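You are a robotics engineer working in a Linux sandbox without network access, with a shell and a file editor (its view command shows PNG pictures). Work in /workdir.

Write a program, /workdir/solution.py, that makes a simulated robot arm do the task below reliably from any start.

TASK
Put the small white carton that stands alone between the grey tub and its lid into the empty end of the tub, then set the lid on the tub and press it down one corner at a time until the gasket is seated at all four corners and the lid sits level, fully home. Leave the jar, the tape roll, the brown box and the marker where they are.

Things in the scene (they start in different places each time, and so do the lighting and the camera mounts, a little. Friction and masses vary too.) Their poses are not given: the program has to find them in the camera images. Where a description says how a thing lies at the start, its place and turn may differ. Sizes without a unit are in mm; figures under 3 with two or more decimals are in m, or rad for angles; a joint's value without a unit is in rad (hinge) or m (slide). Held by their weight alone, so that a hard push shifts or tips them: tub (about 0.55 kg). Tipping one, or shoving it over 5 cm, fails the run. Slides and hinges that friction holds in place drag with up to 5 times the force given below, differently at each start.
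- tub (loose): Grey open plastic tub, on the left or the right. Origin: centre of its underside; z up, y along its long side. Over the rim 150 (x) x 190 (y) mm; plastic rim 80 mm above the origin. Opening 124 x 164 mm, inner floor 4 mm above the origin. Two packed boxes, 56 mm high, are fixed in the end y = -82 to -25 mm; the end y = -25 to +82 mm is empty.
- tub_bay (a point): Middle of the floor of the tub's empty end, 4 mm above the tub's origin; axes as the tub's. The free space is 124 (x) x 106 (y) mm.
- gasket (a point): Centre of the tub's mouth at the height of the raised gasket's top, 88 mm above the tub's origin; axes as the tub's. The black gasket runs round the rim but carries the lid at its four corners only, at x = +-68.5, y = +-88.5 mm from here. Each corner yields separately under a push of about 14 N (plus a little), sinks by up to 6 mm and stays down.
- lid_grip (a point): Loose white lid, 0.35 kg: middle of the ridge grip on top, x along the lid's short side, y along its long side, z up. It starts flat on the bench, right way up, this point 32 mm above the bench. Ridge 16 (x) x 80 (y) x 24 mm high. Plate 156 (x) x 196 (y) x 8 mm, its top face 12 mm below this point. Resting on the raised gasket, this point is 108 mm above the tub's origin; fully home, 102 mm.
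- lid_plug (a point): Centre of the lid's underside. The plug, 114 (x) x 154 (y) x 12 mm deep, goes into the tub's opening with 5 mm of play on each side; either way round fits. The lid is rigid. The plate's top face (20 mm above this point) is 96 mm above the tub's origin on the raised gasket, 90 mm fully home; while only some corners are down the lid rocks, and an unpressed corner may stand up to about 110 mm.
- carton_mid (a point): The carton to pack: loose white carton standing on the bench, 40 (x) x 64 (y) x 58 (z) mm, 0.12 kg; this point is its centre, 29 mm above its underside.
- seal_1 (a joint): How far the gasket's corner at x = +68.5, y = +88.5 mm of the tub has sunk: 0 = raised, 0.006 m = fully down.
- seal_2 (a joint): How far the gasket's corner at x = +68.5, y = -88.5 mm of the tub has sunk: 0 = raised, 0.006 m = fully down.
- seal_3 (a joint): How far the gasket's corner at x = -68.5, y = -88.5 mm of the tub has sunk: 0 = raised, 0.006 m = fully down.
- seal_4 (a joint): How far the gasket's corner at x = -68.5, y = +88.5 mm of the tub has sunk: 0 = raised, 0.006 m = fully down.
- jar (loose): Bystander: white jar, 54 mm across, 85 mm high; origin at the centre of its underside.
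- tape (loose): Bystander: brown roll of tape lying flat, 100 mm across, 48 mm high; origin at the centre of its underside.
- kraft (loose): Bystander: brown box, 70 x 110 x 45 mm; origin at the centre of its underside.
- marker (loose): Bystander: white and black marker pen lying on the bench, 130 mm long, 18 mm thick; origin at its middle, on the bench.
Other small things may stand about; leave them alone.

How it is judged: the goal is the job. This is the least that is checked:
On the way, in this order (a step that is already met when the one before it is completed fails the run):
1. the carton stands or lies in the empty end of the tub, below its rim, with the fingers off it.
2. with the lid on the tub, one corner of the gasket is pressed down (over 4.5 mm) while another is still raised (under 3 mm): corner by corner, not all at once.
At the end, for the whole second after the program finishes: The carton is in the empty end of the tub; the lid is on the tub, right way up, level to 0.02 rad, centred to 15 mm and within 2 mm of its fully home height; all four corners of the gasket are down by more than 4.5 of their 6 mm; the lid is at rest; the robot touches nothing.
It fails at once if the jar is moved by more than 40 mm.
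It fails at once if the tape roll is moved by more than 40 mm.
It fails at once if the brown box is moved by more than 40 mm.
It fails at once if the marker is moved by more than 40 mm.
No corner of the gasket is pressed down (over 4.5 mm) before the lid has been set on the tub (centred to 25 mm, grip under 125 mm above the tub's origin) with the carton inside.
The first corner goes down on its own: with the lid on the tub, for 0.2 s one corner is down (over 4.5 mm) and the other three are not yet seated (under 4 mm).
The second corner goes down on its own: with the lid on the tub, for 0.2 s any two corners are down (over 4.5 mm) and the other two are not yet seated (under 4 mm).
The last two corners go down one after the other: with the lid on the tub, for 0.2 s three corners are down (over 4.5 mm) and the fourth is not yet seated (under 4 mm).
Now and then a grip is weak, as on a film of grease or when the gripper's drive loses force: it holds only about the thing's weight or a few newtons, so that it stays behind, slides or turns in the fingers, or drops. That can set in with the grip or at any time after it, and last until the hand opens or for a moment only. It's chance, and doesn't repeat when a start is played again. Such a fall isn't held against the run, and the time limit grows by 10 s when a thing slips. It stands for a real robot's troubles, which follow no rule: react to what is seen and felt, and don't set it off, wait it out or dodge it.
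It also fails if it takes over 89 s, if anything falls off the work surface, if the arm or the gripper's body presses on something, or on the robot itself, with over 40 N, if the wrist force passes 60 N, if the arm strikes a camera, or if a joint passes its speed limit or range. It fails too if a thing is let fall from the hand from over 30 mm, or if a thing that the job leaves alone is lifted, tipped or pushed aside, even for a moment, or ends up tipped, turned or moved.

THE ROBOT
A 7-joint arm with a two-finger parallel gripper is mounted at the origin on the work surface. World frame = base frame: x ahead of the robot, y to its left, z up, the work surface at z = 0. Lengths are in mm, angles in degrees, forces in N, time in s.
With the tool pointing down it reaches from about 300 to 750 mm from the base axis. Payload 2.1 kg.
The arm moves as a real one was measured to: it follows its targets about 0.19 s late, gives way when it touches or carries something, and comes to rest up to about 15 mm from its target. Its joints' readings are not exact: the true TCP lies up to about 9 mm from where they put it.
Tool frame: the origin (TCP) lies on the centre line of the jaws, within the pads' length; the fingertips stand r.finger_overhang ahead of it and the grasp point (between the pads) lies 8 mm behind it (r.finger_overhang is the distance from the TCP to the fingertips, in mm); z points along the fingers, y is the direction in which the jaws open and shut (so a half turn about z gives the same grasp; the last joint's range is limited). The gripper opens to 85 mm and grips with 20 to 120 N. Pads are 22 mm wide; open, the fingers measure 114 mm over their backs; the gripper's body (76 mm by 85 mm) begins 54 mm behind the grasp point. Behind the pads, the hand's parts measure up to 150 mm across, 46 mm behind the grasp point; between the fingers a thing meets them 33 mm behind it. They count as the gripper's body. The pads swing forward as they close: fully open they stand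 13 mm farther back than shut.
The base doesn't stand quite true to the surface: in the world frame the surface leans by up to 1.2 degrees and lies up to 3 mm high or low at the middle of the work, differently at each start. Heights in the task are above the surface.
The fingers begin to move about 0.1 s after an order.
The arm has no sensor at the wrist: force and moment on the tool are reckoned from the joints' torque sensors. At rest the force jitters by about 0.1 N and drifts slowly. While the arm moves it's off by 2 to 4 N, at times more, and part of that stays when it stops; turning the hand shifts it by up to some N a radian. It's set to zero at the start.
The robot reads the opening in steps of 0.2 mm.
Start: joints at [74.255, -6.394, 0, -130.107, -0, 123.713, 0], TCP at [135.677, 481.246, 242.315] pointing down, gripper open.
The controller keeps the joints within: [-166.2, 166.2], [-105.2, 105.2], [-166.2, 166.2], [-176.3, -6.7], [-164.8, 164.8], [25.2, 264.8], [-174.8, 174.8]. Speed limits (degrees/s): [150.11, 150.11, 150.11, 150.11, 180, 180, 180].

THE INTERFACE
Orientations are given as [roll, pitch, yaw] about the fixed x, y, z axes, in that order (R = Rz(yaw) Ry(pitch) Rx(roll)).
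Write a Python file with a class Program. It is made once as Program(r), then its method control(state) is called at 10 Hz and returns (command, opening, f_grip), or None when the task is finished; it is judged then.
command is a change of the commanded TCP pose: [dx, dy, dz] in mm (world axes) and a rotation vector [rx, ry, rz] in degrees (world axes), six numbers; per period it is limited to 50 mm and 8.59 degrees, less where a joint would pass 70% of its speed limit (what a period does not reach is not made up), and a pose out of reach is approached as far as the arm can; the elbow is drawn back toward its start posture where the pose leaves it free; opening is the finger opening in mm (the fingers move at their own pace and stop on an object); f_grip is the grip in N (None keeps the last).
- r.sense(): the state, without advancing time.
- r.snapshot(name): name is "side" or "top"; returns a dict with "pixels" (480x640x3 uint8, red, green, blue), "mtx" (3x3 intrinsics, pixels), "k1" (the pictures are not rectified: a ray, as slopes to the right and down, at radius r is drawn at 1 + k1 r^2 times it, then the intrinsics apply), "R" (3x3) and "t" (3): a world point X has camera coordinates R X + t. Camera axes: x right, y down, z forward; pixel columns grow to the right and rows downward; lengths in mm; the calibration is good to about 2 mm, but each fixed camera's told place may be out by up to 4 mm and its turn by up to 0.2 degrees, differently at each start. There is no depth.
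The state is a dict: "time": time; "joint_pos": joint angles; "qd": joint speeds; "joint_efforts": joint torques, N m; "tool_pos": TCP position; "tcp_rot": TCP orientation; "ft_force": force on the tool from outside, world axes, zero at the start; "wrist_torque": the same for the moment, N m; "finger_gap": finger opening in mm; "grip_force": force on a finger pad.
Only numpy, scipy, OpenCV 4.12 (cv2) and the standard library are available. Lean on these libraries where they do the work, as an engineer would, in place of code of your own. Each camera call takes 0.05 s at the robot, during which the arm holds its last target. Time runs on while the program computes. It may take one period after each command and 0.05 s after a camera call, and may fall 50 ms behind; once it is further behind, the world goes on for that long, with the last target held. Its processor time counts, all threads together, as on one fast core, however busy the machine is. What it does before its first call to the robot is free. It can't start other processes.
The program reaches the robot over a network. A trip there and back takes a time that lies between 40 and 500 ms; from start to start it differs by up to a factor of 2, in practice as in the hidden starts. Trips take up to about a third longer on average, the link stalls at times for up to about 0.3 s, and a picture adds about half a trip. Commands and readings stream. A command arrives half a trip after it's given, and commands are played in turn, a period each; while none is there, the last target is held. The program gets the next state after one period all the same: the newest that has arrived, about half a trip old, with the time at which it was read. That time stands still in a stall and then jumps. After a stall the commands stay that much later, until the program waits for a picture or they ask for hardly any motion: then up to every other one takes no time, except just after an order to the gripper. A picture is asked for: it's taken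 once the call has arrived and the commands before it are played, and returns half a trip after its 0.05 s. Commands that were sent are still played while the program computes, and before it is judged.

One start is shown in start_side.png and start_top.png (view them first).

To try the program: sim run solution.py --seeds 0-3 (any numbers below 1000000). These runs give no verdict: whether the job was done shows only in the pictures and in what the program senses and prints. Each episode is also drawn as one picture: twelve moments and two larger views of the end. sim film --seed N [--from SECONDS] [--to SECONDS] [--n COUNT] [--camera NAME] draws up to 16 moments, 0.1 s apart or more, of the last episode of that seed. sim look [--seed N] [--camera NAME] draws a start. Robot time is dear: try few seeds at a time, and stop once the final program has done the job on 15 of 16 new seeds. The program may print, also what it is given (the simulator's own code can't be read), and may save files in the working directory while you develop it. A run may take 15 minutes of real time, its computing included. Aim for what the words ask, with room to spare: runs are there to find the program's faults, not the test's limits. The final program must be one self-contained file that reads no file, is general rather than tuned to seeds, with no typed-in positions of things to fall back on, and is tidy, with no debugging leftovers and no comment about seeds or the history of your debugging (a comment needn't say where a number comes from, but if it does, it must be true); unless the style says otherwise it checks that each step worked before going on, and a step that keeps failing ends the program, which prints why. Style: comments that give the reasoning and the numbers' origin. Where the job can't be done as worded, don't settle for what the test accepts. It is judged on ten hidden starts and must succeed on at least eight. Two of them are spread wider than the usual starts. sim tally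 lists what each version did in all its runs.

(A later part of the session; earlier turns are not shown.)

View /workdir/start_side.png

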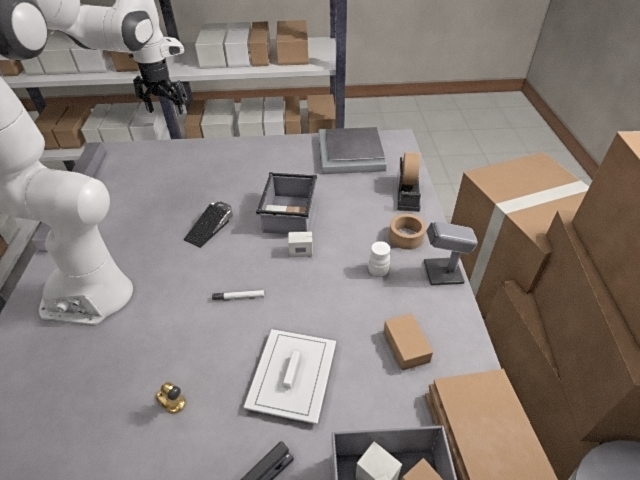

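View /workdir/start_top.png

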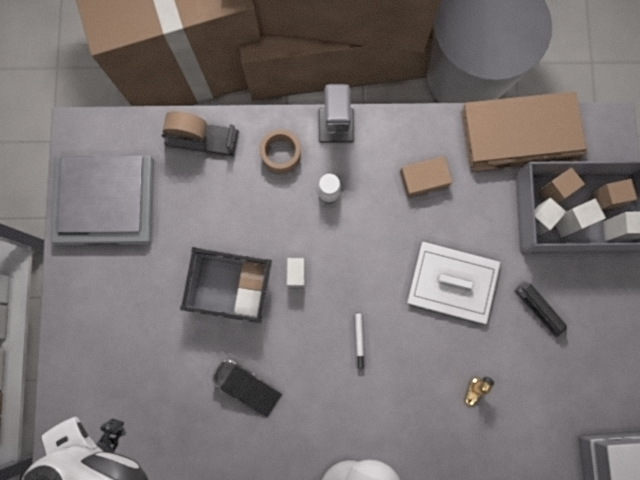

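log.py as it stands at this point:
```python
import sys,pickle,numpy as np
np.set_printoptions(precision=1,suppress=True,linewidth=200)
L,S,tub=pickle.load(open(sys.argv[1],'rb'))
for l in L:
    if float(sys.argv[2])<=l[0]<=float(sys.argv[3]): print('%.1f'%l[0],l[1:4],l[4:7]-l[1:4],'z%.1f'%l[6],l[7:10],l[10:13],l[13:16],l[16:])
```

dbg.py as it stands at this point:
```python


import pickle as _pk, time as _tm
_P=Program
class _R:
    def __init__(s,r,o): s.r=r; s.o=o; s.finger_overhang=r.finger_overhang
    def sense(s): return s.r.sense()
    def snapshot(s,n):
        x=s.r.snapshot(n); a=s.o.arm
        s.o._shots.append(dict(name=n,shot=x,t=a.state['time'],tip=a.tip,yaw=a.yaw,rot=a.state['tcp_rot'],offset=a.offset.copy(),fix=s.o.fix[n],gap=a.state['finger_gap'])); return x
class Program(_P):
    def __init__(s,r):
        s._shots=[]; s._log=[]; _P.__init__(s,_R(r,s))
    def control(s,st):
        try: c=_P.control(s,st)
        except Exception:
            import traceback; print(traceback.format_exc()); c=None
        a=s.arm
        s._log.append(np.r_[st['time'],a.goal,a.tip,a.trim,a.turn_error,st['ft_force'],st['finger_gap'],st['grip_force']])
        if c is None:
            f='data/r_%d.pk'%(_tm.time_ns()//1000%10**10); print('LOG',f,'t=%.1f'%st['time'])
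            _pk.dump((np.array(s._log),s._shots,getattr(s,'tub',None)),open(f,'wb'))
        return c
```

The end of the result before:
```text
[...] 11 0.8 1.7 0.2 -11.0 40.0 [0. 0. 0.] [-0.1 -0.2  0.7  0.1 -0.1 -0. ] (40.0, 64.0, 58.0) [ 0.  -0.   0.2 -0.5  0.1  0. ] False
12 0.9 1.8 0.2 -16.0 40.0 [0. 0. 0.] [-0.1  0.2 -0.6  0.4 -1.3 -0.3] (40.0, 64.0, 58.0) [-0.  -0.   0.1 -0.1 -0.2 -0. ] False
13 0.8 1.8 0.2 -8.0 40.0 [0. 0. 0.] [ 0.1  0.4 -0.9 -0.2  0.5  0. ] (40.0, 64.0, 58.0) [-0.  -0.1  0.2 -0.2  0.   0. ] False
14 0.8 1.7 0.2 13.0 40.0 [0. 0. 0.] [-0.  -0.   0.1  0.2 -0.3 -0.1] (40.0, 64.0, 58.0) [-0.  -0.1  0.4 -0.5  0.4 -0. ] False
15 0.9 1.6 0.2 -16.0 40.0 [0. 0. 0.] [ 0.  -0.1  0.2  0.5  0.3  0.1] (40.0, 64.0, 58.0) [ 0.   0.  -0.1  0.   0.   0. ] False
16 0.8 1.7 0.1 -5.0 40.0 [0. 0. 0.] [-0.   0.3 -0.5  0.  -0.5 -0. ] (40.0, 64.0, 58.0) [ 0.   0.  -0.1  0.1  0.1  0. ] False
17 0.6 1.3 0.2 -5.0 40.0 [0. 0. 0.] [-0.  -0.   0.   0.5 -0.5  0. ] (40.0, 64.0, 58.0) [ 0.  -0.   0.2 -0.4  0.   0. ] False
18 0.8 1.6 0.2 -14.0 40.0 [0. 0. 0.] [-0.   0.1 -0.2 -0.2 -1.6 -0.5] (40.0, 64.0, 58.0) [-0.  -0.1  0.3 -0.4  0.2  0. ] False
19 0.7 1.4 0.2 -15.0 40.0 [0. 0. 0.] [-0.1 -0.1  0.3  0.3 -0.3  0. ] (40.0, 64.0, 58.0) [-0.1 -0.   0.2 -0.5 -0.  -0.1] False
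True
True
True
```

```bash
cd /workdir; cat > mk.sh <<'E'
cat vision.py arm.py task.py > solution.py; cat solution.py dbg.py > dev.py
E
sed -i 's/yaw=a.yaw,//; s/a.goal,a.tip,a.trim,a.turn_error/a.goal[:3],a.tip,a.trim[:3],np.r_[wrap(st["tcp_rot"][0]),st["tcp_rot"][1],a.pose[5]-a.goal[5]]/' dbg.py; sh mk.sh; sim run dev.py --seeds 0-2
```

```text
seed 0: stopped at 89.00 s: out of time (89.0 s, 1.27 s of it while the program computed)
  peaks (forces smoothed over 0.04 s; joint_speed as a share of its limit): {'wrist_N': 43.49, 'joint_speed': 0.41}
  printed:
     16.6 s: the carton is in the tub
     24.9 s: lid set down, off by [ 4.6  5.1  1.1 -0.4  1.  -0. ]
     29.0 s: lid set down, off by [ 0.5  1.8  1.7 -0.7  1.   0.3]
     34.2 s: corner (1, 1): from 0.0 to -4.9 mm under 27 N
     39.9 s: corner (1, -1): from 3.6 to 2.5 mm under 42 N
     40.7 s: closing the tub: corner (1, -1) did not go down
     50.7 s: lid set down, off by [-5.2 -6.   7.4 -1.3  2.5 -0. ]
     53.8 s: lid set down, off by [-4.5 -5.7  7.7 -1.5  2.5 -0.2]
     56.8 s: lid set down, off by [-5.2 -4.9  7.5 -1.3  2.6 -0.3]
     57.2 s: closing the tub: the lid's plug does not go into the tub
     70.8 s: lid set down, off by [-2.7 -4.1  9.2 -0.8  2.2 -1.1]
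     73.7 s: lid set down, off by [-5.  -4.8  8.6 -0.8  2.5  0.1]
     76.6 s: lid set down, off by [-4.4 -5.9  8.8 -0.9  2.6  0.2]
     77.0 s: closing the tub: the lid's plug does not go into the tub
seed 1: stopped at 99.01 s: out of time (99.01 s, 1.26 s of it while the program computed)
  peaks (forces smoothed over 0.04 s; joint_speed as a share of its limit): {'wrist_N': 45.42, 'joint_speed': 0.52}
  printed:
     16.1 s: the carton is in the tub
     24.7 s: lid set down, off by [ 3.4 -9.  -6.2 -8.9 -3.8 -0.2]
     27.9 s: lid set down, off by [ -0.7 -15.8  -2.7  -2.9  -1.6  -0.5]
     31.1 s: lid set down, off by [ 4.   4.2 15.8  8.6  3.8  1.3]
     31.5 s: closing the tub: the lid's plug does not go into the tub
     45.1 s: closing the tub: it slipped out of the fingers
     58.4 s: lid set down, off by [  3.4 -19.3 -10.1 -18.6  -8.7   0.5]
     62.3 s: lid set down, off by [ 4.9 -2.3  2.8 -8.3 -4.1 -0. ]
     68.8 s: corner (1, 1): from 0.0 to -1.5 mm under 43 N
     69.6 s: closing the tub: corner (1, 1) did not go down
     82.6 s: lid set down, off by [ 0.4 -1.2  1.3  0.3  0.2 -0.1]
     87.9 s: corner (1, 1): from 0.0 to -5.1 mm under 27 N
     92.7 s: corner (1, -1): from -0.1 to -5.6 mm under 26 N
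     97.6 s: corner (-1, -1): from -0.1 to -5.1 mm under 29 N
seed 2: ran (46.72 s, 0.52 s of it while the program computed)
  peaks (forces smoothed over 0.04 s; joint_speed as a share of its limit): {'wrist_N': 30.12, 'joint_speed': 0.53}
  printed:
     15.7 s: the carton is in the tub
     23.5 s: lid set down, off by [ 4.3  1.3  1.7 -0.8  0.4  0.4]
     28.6 s: corner (1, 1): from 0.0 to -5.2 mm under 26 N
     33.1 s: corner (1, -1): from 0.2 to -5.3 mm under 27 N
     37.5 s: corner (-1, -1): from -0.0 to -5.2 mm under 28 N
     42.1 s: corner (-1, 1): from -0.3 to -6.3 mm under 27 N
     45.4 s: lid off its home by [ 5.5  1.8  0.6  0.  -0.  -1.2]
     45.4 s: done
    LOG data/r_9190798155.pk t=44.9
seed 0 drawn, picture: /workdir/pics/film_28_0.png
seed 1 drawn, picture: /workdir/pics/film_28_1.png
seed 2 drawn, picture: /workdir/pics/film_28_2.png
3 run
```

View /workdir/pics/film_28_0.png

```bash
cd /workdir; python3 log.py data/r_9190798155.pk 15.5 34 | awk 'NR%2==0'; sim film --seed 1 --from 17 --to 32 --n 16;  sim film --seed 0 --from 22 --to 45 --n 16
```

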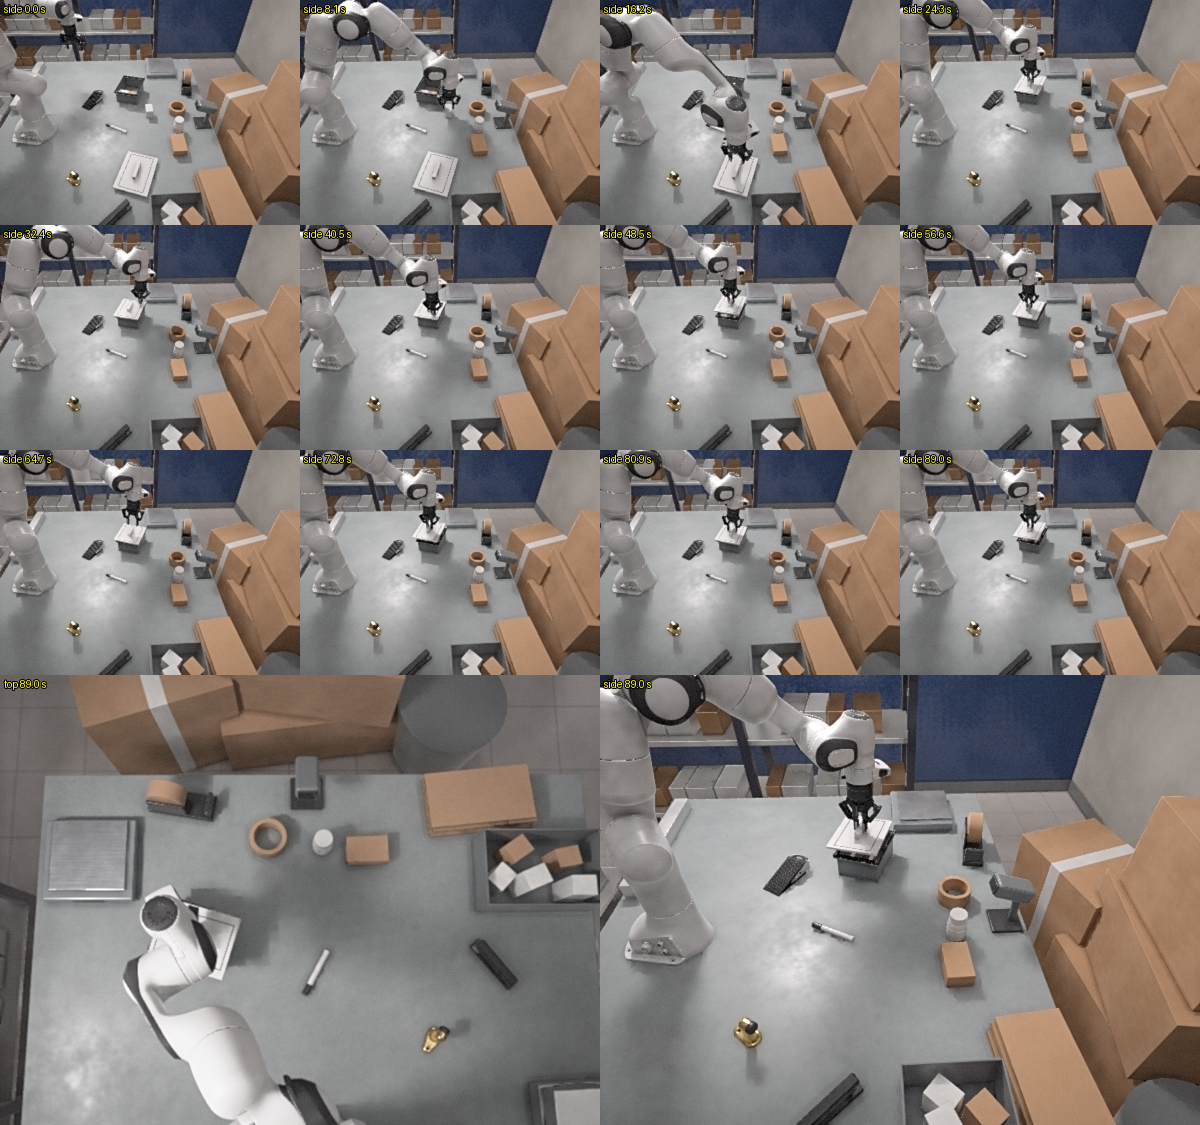

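```text
16.0 [ 589.3 -215.8   55.7] [ 2.6  4.9 17.8] z73.5 [ 5.7 -0.4  0. ] [ 0.9 -0.3  1.4] [-1.4 -0.2  0.4] [46.  0.]
16.2 [ 589.4 -215.6   41.7] [ 2.6  4.2 29.4] z71.1 [ 4.3 -2.9 -0. ] [ 0.9 -0.4  1.3] [-0.1 -1.4  0.9] [46.  0.]
16.4 [ 589.5 -215.4   27.7] [ 1.6  1.1 31.4] z59.1 [ 3.2 -4.  -0.1] [ 1.  -0.4  0.8] [ 0.5 -0.5 -0.1] [46.  0.]
16.6 [ 589.5 -215.3   22.7] [ 0.1 -1.7 19.5] z42.2 [ 2.9 -3.6 -0.1] [ 1.  -0.4  0.2] [-1.1 -0.8 -0.4] [46.  0.]
16.8 [ 589.6 -215.3   17.7] [-0.9 -2.5 11.2] z28.9 [ 3.1 -2.5 -0. ] [ 1.1 -0.4 -0.3] [-1.  -1.7  0. ] [46.  0.]
17.0 [ 589.6 -215.2   12.7] [-0.8 -1.4  9.3] z22.0 [ 3.6 -1.7 -0. ] [ 1.2 -0.5 -0.6] [-0.1 -1.2 -0.9] [46.  0.]
17.2 [ 589.6 -215.1    7.7] [-0.   0.4 11.1] z18.8 [ 3.6 -1.7 -0. ] [ 1.2 -0.7 -0.6] [-0.9 -1.  -0.1] [46.  0.]
17.4 [ 589.6 -215.2   11.3] [0.3 1.4 3. ] z14.4 [ 3.6 -2.  -0. ] [ 1.2 -0.8 -0.4] [-5.   0.6 12.5] [46.   7.4]
17.6 [ 589.6 -215.2   11.3] [0.4 1.3 3. ] z14.3 [ 3.6 -2.  -0. ] [ 1.2 -0.8 -0.2] [-2.7 -0.1  6.8] [46.   3.8]
17.8 [ 589.6 -215.2   11.3] [ 3.8 -2.6  5. ] z16.4 [ 3.6 -2.  -0. ] [ 0.4 -1.  -0.1] [-2.   0.2  5.7] [20.3  3.2]
18.0 [ 589.6 -215.2   18.7] [ 4.2 -2.  -2. ] z16.7 [ 3.6 -2.  -0. ] [ 0.4 -1.1 -0. ] [-1.7 -1.2  4.9] [14.9 60.8]
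18.2 [ 589.6 -215.2   63.8] [  4.3  -2.  -47.1] z16.7 [ 3.6 -2.  -0. ] [ 0.4 -1.  -0. ] [-2.  -0.8  5.5] [14.9 61. ]
18.4 [ 589.6 -215.2  118.2] [   4.9   -2.1 -100.3] z18.0 [ 3.6 -2.  -0. ] [ 0.3 -1.1 -0. ] [-1.4 -0.8 -4. ] [14.9 59.6]
18.6 [ 589.6 -215.2  144.7] [   7.6   -1.4 -102. ] z42.7 [ 3.6 -2.  -0. ] [ 0.4 -1.1  0.1] [-0.7 -1.6 -5.4] [14.9 59.6]
18.8 [ 587.8 -186.7  144.7] [ 13.3 -30.  -43.3] z101.4 [ 3.6 -2.  -0. ] [ 0.2 -1.5 -2.7] [ 0.  -1.4 -2.9] [14.9 59.7]
19.0 [ 583.3 -115.4  144.7] [  16.7 -100.8  -11.3] z133.4 [ 3.6 -2.  -0. ] [-0.  -1.8 -9.6] [-1.1 -0.5 -1.8] [14.9 59.7]
19.2 [577.5 -22.7 144.7] [  20.8 -174.1   -6.1] z138.6 [ 3.6 -2.  -0. ] [  0.6  -1.7 -16.8] [-0.2 -1.3 -2. ] [14.9 59.7]
19.4 [571.7  69.9 144.7] [  23.2 -242.7  -13.4] z131.3 [ 3.6 -2.  -0. ] [  1.6  -1.2 -23.6] [ 0.2 -4.1 -3.8] [14.9 59.6]
19.6 [567.2 141.2 144.7] [  26.9 -242.6  -14.2] z130.4 [ 3.6 -2.  -0. ] [  2.1  -1.2 -23.7] [ 0.6 -3.4 -4.3] [14.9 59.7]
19.8 [565.4 169.7 144.7] [  22.8 -165.9  -11.3] z133.3 [ 3.6 -2.  -0. ] [  2.1  -1.5 -17.1] [ 0.9 -0.5 -3.2] [14.9 59.7]
20.0 [565.4 169.7 144.7] [ 10.2 -72.1  -9.2] z135.5 [ 3.6 -2.  -0. ] [ 1.9 -1.5 -8.3] [ 0.4  0.6 -3.6] [14.9 59.7]
20.2 [565.4 169.7 144.7] [ -1.9 -14.2  -8.2] z136.5 [ 3.6 -2.  -0. ] [ 1.6 -1.3 -2.4] [ 0.1  1.9 -3.6] [14.9 59.6]
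20.4 [565.4 169.7 144.7] [-6.9  4.6 -7.7] z137.0 [ 3.6 -2.  -0. ] [ 1.4 -1.2 -0.3] [-0.  -0.4 -3.5] [14.9 59.6]
20.6 [565.4 169.7 144.7] [-5.2 -0.3 -7.7] z137.0 [ 3.6 -2.  -0. ] [ 1.4 -1.1 -0.8] [-0.1 -0.4 -3.6] [14.9 59.6]
20.8 [564.7 171.5 144.7] [-5.7 -4.  -8.3] z136.4 [ 3.6 -2.  -0. ] [ 1.3 -1.  -1. ] [-0.2 -0.4 -3.2] [14.9 59.6]
21.4 [566.2 172.6 144.8] [-7.1 -5.4 -8.4] z136.4 [ 3.6 -2.  -0. ] [ 1.1 -0.6 -1.1] [-0.2  0.4 -3.5] [14.9 59.6]
21.6 [566.2 172.6 144.8] [-6.  -5.  -7.4] z137.3 [ 3.6 -2.  -0. ] [ 0.9 -0.6 -1.1] [-0.2 -0.3 -3.2] [14.9 59.6]
21.8 [566.3 172.8 130.8] [-4.7 -4.3  7.8] z138.6 [6.  0.1 0. ] [ 0.7 -0.5 -1. ] [-0.1 -0.6 -2.9] [14.9 59.6]
22.0 [566.4 173.  116.8] [-4.8 -4.7 20.8] z137.6 [8.3 2.3 0.1] [ 0.7 -0.4 -0.8] [ 0.4 -1.7 -2.8] [14.9 59.6]
22.2 [566.4 173.  116.2] [-3.8 -2.9 11. ] z127.2 [10.3  4.   0.1] [ 0.7 -0.4 -0.4] [ 0.   0.2 -1.6] [14.9 59.6]
22.4 [566.5 173.1 108.9] [-2.5 -0.7  4. ] z112.8 [11.7  4.5  0.1] [ 0.9 -0.4 -0. ] [ 0.4 -1.9 -3. ] [14.9 59.6]
22.6 [566.5 173.2 103.9] [0.3 1.  4.1] z108.0 [11.9  4.1  0.1] [ 0.9 -0.4  0.3] [-0.6 -1.9 -3.9] [14.9 59.6]
22.8 [566.5 173.2  98.9] [2.3 1.5 6.5] z105.4 [10.9  3.4  0.1] [ 0.8 -0.4  0.4] [-0.3 -0.3 -2. ] [14.9 59.6]
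23.0 [566.5 173.3  96.4] [2.8 0.9 3. ] z99.4 [10.2  3.   0.1] [ 0.8 -0.3  0.4] [-3.3 -1.1  3.7] [14.9 60.6]
23.2 [566.5 173.3  96.4] [3.9 0.6 3.2] z99.6 [10.2  3.   0.1] [ 0.6 -0.3  0.4] [-3.4 -1.2  2.9] [14.9 60.3]
23.6 [566.5 173.3  96.4] [4.  0.7 3.1] z99.5 [10.2  3.   0.1] [ 0.5 -0.2  0.3] [-4.  -1.2  3.7] [14.9 60.4]
23.8 [566.5 173.3  96.4] [4.5 0.7 2.6] z99.0 [10.2  3.   0.1] [ 0.4 -0.2  0.3] [-1.  -0.8  2.3] [26.9  0. ]
24.0 [566.5 173.3 118.6] [  5.1  -0.1 -21.7] z97.0 [10.2  3.   0.1] [ 0.3 -0.2  0.2] [-0.2  0.5  1.3] [40.  0.]
24.2 [566.5 173.3 140.8] [  5.5   0.  -43.9] z97.0 [10.2  3.   0.1] [ 0.3 -0.2  0.2] [0.6 0.2 1.3] [40.  0.]
24.4 [588.9 190.8 140.8] [ -9.8 -15.1 -32.4] z108.4 [10.2  3.   0.1] [-0.5 -0.7  0.3] [-0.  -0.4 -0.7] [40.  0.]
24.6 [623.5 217.8 140.8] [-40.6 -41.  -10.4] z130.4 [10.2  3.   0.1] [-1.  -0.9  0.4] [-0.1 -1.7  0.4] [40.  0.]
24.8 [630.1 223.  135.8] [-36.2 -35.    7. ] z142.8 [10.2  3.   0.1] [-1.3 -1.1  1.1] [-1.6 -1.7  0.3] [40.  0.]
25.0 [630.1 223.  130.8] [ -9.9 -10.   15.7] z146.5 [10.2  3.   0.1] [-1.3 -1.5  1.4] [ 0.4 -0.5 -0.3] [40.  0.]
25.2 [630.1 223.  130.8] [5.5 2.2 4.9] z135.7 [10.2  3.   0.1] [-1.  -1.5  1.5] [ 0.5 -0.1 -0. ] [40.  0.]
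25.4 [630.1 223.  130.8] [ 7.7  1.  -4.9] z126.0 [10.2  3.   0.1] [-0.6 -1.2  1.3] [-0.5  0.1  0.1] [16.8  0. ]
25.6 [630.1 223.  130.8] [ 9.5  0.6 -3.9] z126.9 [10.2  3.   0.1] [-0.7 -1.2  1.3] [-0.8 -0.8  0.7] [0. 0.]
25.8 [630.1 223.1 123.8] [10.   1.   3.8] z127.6 [8.7 2.8 0.1] [-0.9 -1.2  1.3] [-0.3 -0.8  0.1] [0. 0.]
26.0 [630.2 223.3 109.8] [ 9.9  0.8 17.8] z127.6 [5.7 2.2 0. ] [-0.9 -1.1  1.3] [-0.  -0.9  0.4] [0. 0.]
26.2 [630.3 223.4 104.8] [ 9.1  0.6 20.2] z125.0 [ 2.7  1.8 -0. ] [-0.7 -1.1  1.1] [-0.1 -1.   0.7] [0. 0.]
26.4 [630.3 223.4  99.8] [ 4.7 -0.3 13.9] z113.7 [ 0.   1.7 -0. ] [ 0.2 -0.6  0.6] [ 0.4 -0.4  0. ] [0. 0.]
26.6 [630.3 223.5  94.8] [ 1.4 -0.7  9.4] z104.2 [-1.   1.9 -0. ] [ 0.5 -0.4  0.1] [-0.6 -2.4  0.3] [0. 0.]
26.8 [630.4 223.6  89.8] [-0.9 -0.6 10.2] z100.0 [-0.9  2.2 -0. ] [ 0.5 -0.4 -0.3] [-0.3 -1.2  1.5] [0. 0.]
27.0 [630.4 223.6  84.8] [-1.7 -0.6 13.2] z98.1 [-0.1  2.4 -0. ] [ 0.4 -0.4 -0.5] [-2.5 -2.2  5.8] [-0.   2.3]
27.2 [628.1 222.5  79.6] [ 0.6  0.5 19.2] z98.8 [-0.1  2.4 -0. ] [ 0.4 -0.4 -0.5] [-2.1 -2.   7.2] [-0.   3.2]
27.4 [625.2 221.1  73.6] [ 3.4  1.9 25. ] z98.6 [-0.1  2.4 -0. ] [ 0.4 -0.4 -0.5] [-3.7 -2.7 11.4] [-0.   5.3]
27.6 [621.4 219.3  67.6] [ 7.2  3.7 30.8] z98.4 [-0.1  2.4 -0. ] [ 0.4 -0.4 -0.5] [-4.8 -3.1 16.3] [-0.   7.7]
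27.8 [617.9 217.8  61.6] [10.5  5.1 36.6] z98.2 [-0.1  2.4 -0. ] [ 0.1 -0.6 -0.5] [-4.1 -2.5 18.6] [-0.   8.8]
28.0 [615.2 217.   55.6] [13.2  6.1 41.5] z97.1 [-0.1  2.4 -0. ] [-0.4 -1.  -0.6] [-2.4 -1.  19.9] [-0.   9.7]
28.2 [613.3 216.5  50.2] [15.2  6.7 44.8] z95.0 [-0.1  2.4 -0. ] [-0.9 -1.3 -0.6] [-2. -1. 22.] [-0.  10.4]
28.4 [611.5 215.9  45.6] [17.   7.3 48.1] z93.7 [-0.1  2.4 -0. ] [-1.2 -1.5 -0.6] [-2.  -1.3 23.7] [-0.  11.3]
28.6 [612.3 216.1  50.4] [16.1  7.2 43.2] z93.6 [-0.1  2.4 -0. ] [-1.6 -1.8 -0.6] [-1.4 -1.6 26.5] [-0.  12.9]
28.8 [620.5 219.3  87.4] [7.8 4.  6.2] z93.6 [-0.1  2.4 -0. ] [-1.8 -1.9 -0.6] [-0.9 -1.9 28.9] [-0.  13.8]
29.0 [628.7 222.5 124.4] [ -0.3   0.8 -30.4] z93.9 [-0.1  2.4 -0. ] [-1.9 -2.  -0.6] [ 0.4 -1.  21.4] [-0.  10.3]
29.2 [630.1 223.  130.8] [ -1.4   0.3 -35.5] z95.3 [-0.1  2.4 -0. ] [-1.9 -2.  -0.6] [ 1.9 -0.9  2. ] [-0.   0.8]
29.4 [628.3 215.8 130.7] [  0.7   7.4 -25.5] z105.2 [-0.1  2.4 -0. ] [-0.9 -1.2 -0.6] [-0.6 -0.6 -0.3] [0. 0.]
29.6 [617.5 171.8 130.1] [16.7 53.2 -7.3] z122.7 [-0.1  2.4 -0. ] [-1.  -1.3 -0.6] [-0.1 -0.2 -0.1] [0. 0.]
29.8 [604.4 118.7 129.3] [ 30.4 103.7  -3.8] z125.5 [-0.1  2.4 -0. ] [-1.  -1.2 -0.8] [-0.1  0.2 -0.3] [0. 0.]
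30.0 [598.1  92.9 128.9] [ 31.6 101.2  -7.5] z121.4 [-0.1  2.4 -0. ] [-0.4 -0.1 -1.1] [-0.1  0.7 -0.3] [0. 0.]
30.2 [598.1  92.9 128.9] [21.6 44.4 -7.9] z120.9 [-0.1  2.4 -0. ] [ 0.3  0.3 -1.4] [-1.  -1.  -0.1] [0. 0.]
30.4 [598.1  92.9 128.9] [10.1  1.1 -5.8] z123.1 [-0.1  2.4 -0. ] [ 0.5  0.3 -1.8] [ 0.2 -2.   0.1] [0. 0.]
30.6 [598.2  93.1 114.9] [ 3.8 -3.6  9.6] z124.5 [-2.6  4.4 -0. ] [ 0.5  0.2 -1.6] [-0.5 -0.9 -0.1] [0. 0.]
30.8 [598.2  93.2 105.4] [ 2.5 -1.4 18.4] z123.8 [-4.   5.1 -0. ] [ 0.5  0.1 -1.4] [ 0.9 -0.8 -0. ] [0. 0.]
31.0 [598.3  93.3 100.4] [-0.7  0.1 17.5] z117.9 [-4.3  5.2 -0. ] [ 0.4 -0.  -1. ] [ 0.2 -1.   0.4] [0. 0.]
31.2 [598.3  93.3  95.4] [-5.3  1.6 12.8] z108.1 [-2.1  4.5 -0. ] [ 0.4 -0.1 -0.3] [ 0.4 -0.9 -0.1] [0. 0.]
31.4 [598.3  93.4  90.4] [-6.6  2.2 11.7] z102.1 [ 0.9  3.3 -0. ] [ 0.5 -0.1  0.3] [0.4 0.2 0.6] [0. 0.]
31.6 [598.4  93.5  85.4] [-6.1  2.2 12.5] z97.9 [ 3.9  2.2 -0. ] [ 0.4 -0.1  0.7] [0.3 0.2 0.2] [0. 0.]
31.8 [595.5  94.   79.4] [-2.9  1.7 17.7] z97.0 [ 3.9  2.2 -0. ] [ 0.4 -0.1  0.7] [-2.5 -0.2  5.6] [-0.   2.5]
32.0 [592.6  94.8  73.4] [ 0.1  0.8 23.6] z96.9 [ 3.9  2.2 -0. ] [ 0.4 -0.1  0.7] [-3.5  0.4  8.2] [-0.   3.8]
32.2 [588.8  95.6  67.4] [ 3.9  0.1 29.5] z96.8 [ 3.9  2.2 -0. ] [ 0.4 -0.1  0.7] [-4.7  0.  11.3] [-0.   5.4]
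32.4 [584.2  95.9  61.4] [ 8.4 -0.1 35.2] z96.6 [ 3.9  2.2 -0. ] [ 0.3 -0.1  0.7] [-6.  -0.9 15.3] [-0.   7.3]
32.6 [579.7  95.6  55.4] [12.8  0.2 39. ] z94.4 [ 3.9  2.2 -0. ] [-0.  -0.2  0.7] [-5.1 -2.1 16.4] [-0.   7.9]
32.8 [576.   95.3  50.5] [16.6  0.5 41.1] z91.6 [ 3.9  2.2 -0. ] [-0.5 -0.5  0.7] [-5.8 -2.2 24.1] [ 0.  11.9]
33.0 [572.6  94.8  47. ] [19.9  1.  44.6] z91.6 [ 3.9  2.2 -0. ] [-0.8 -0.6  0.7] [-4.6 -2.1 25.2] [ 0.  12.1]
33.2 [581.6  94.1  75.8] [10.8  1.8 15.7] z91.5 [ 3.9  2.2 -0. ] [-1.3 -0.8  0.8] [-4.4 -2.6 27. ] [ 0.  13.1]
33.4 [595.4  93.1 120.4] [ -3.2   2.9 -28.8] z91.6 [ 3.9  2.2 -0. ] [-1.8 -1.   0.8] [-2.8 -2.  24.4] [-0.  12.1]
33.6 [598.1  92.9 128.9] [ -5.4   3.1 -36.4] z92.5 [ 3.9  2.2 -0. ] [-1.9 -1.   0.8] [-1.5 -0.8  7.3] [0.  3.4]
33.8 [590.9  94.7 128.8] [  4.7   0.7 -27.6] z101.3 [ 3.9  2.2 -0. ] [-1.  -0.7  0.6] [-0.5 -0.6 -1.8] [0. 0.]
picture: /workdir/pics/part_0_1.png
picture: /workdir/pics/part_1_0.png
```

View /workdir/pics/part_0_1.png

View /workdir/pics/part_1_0.png

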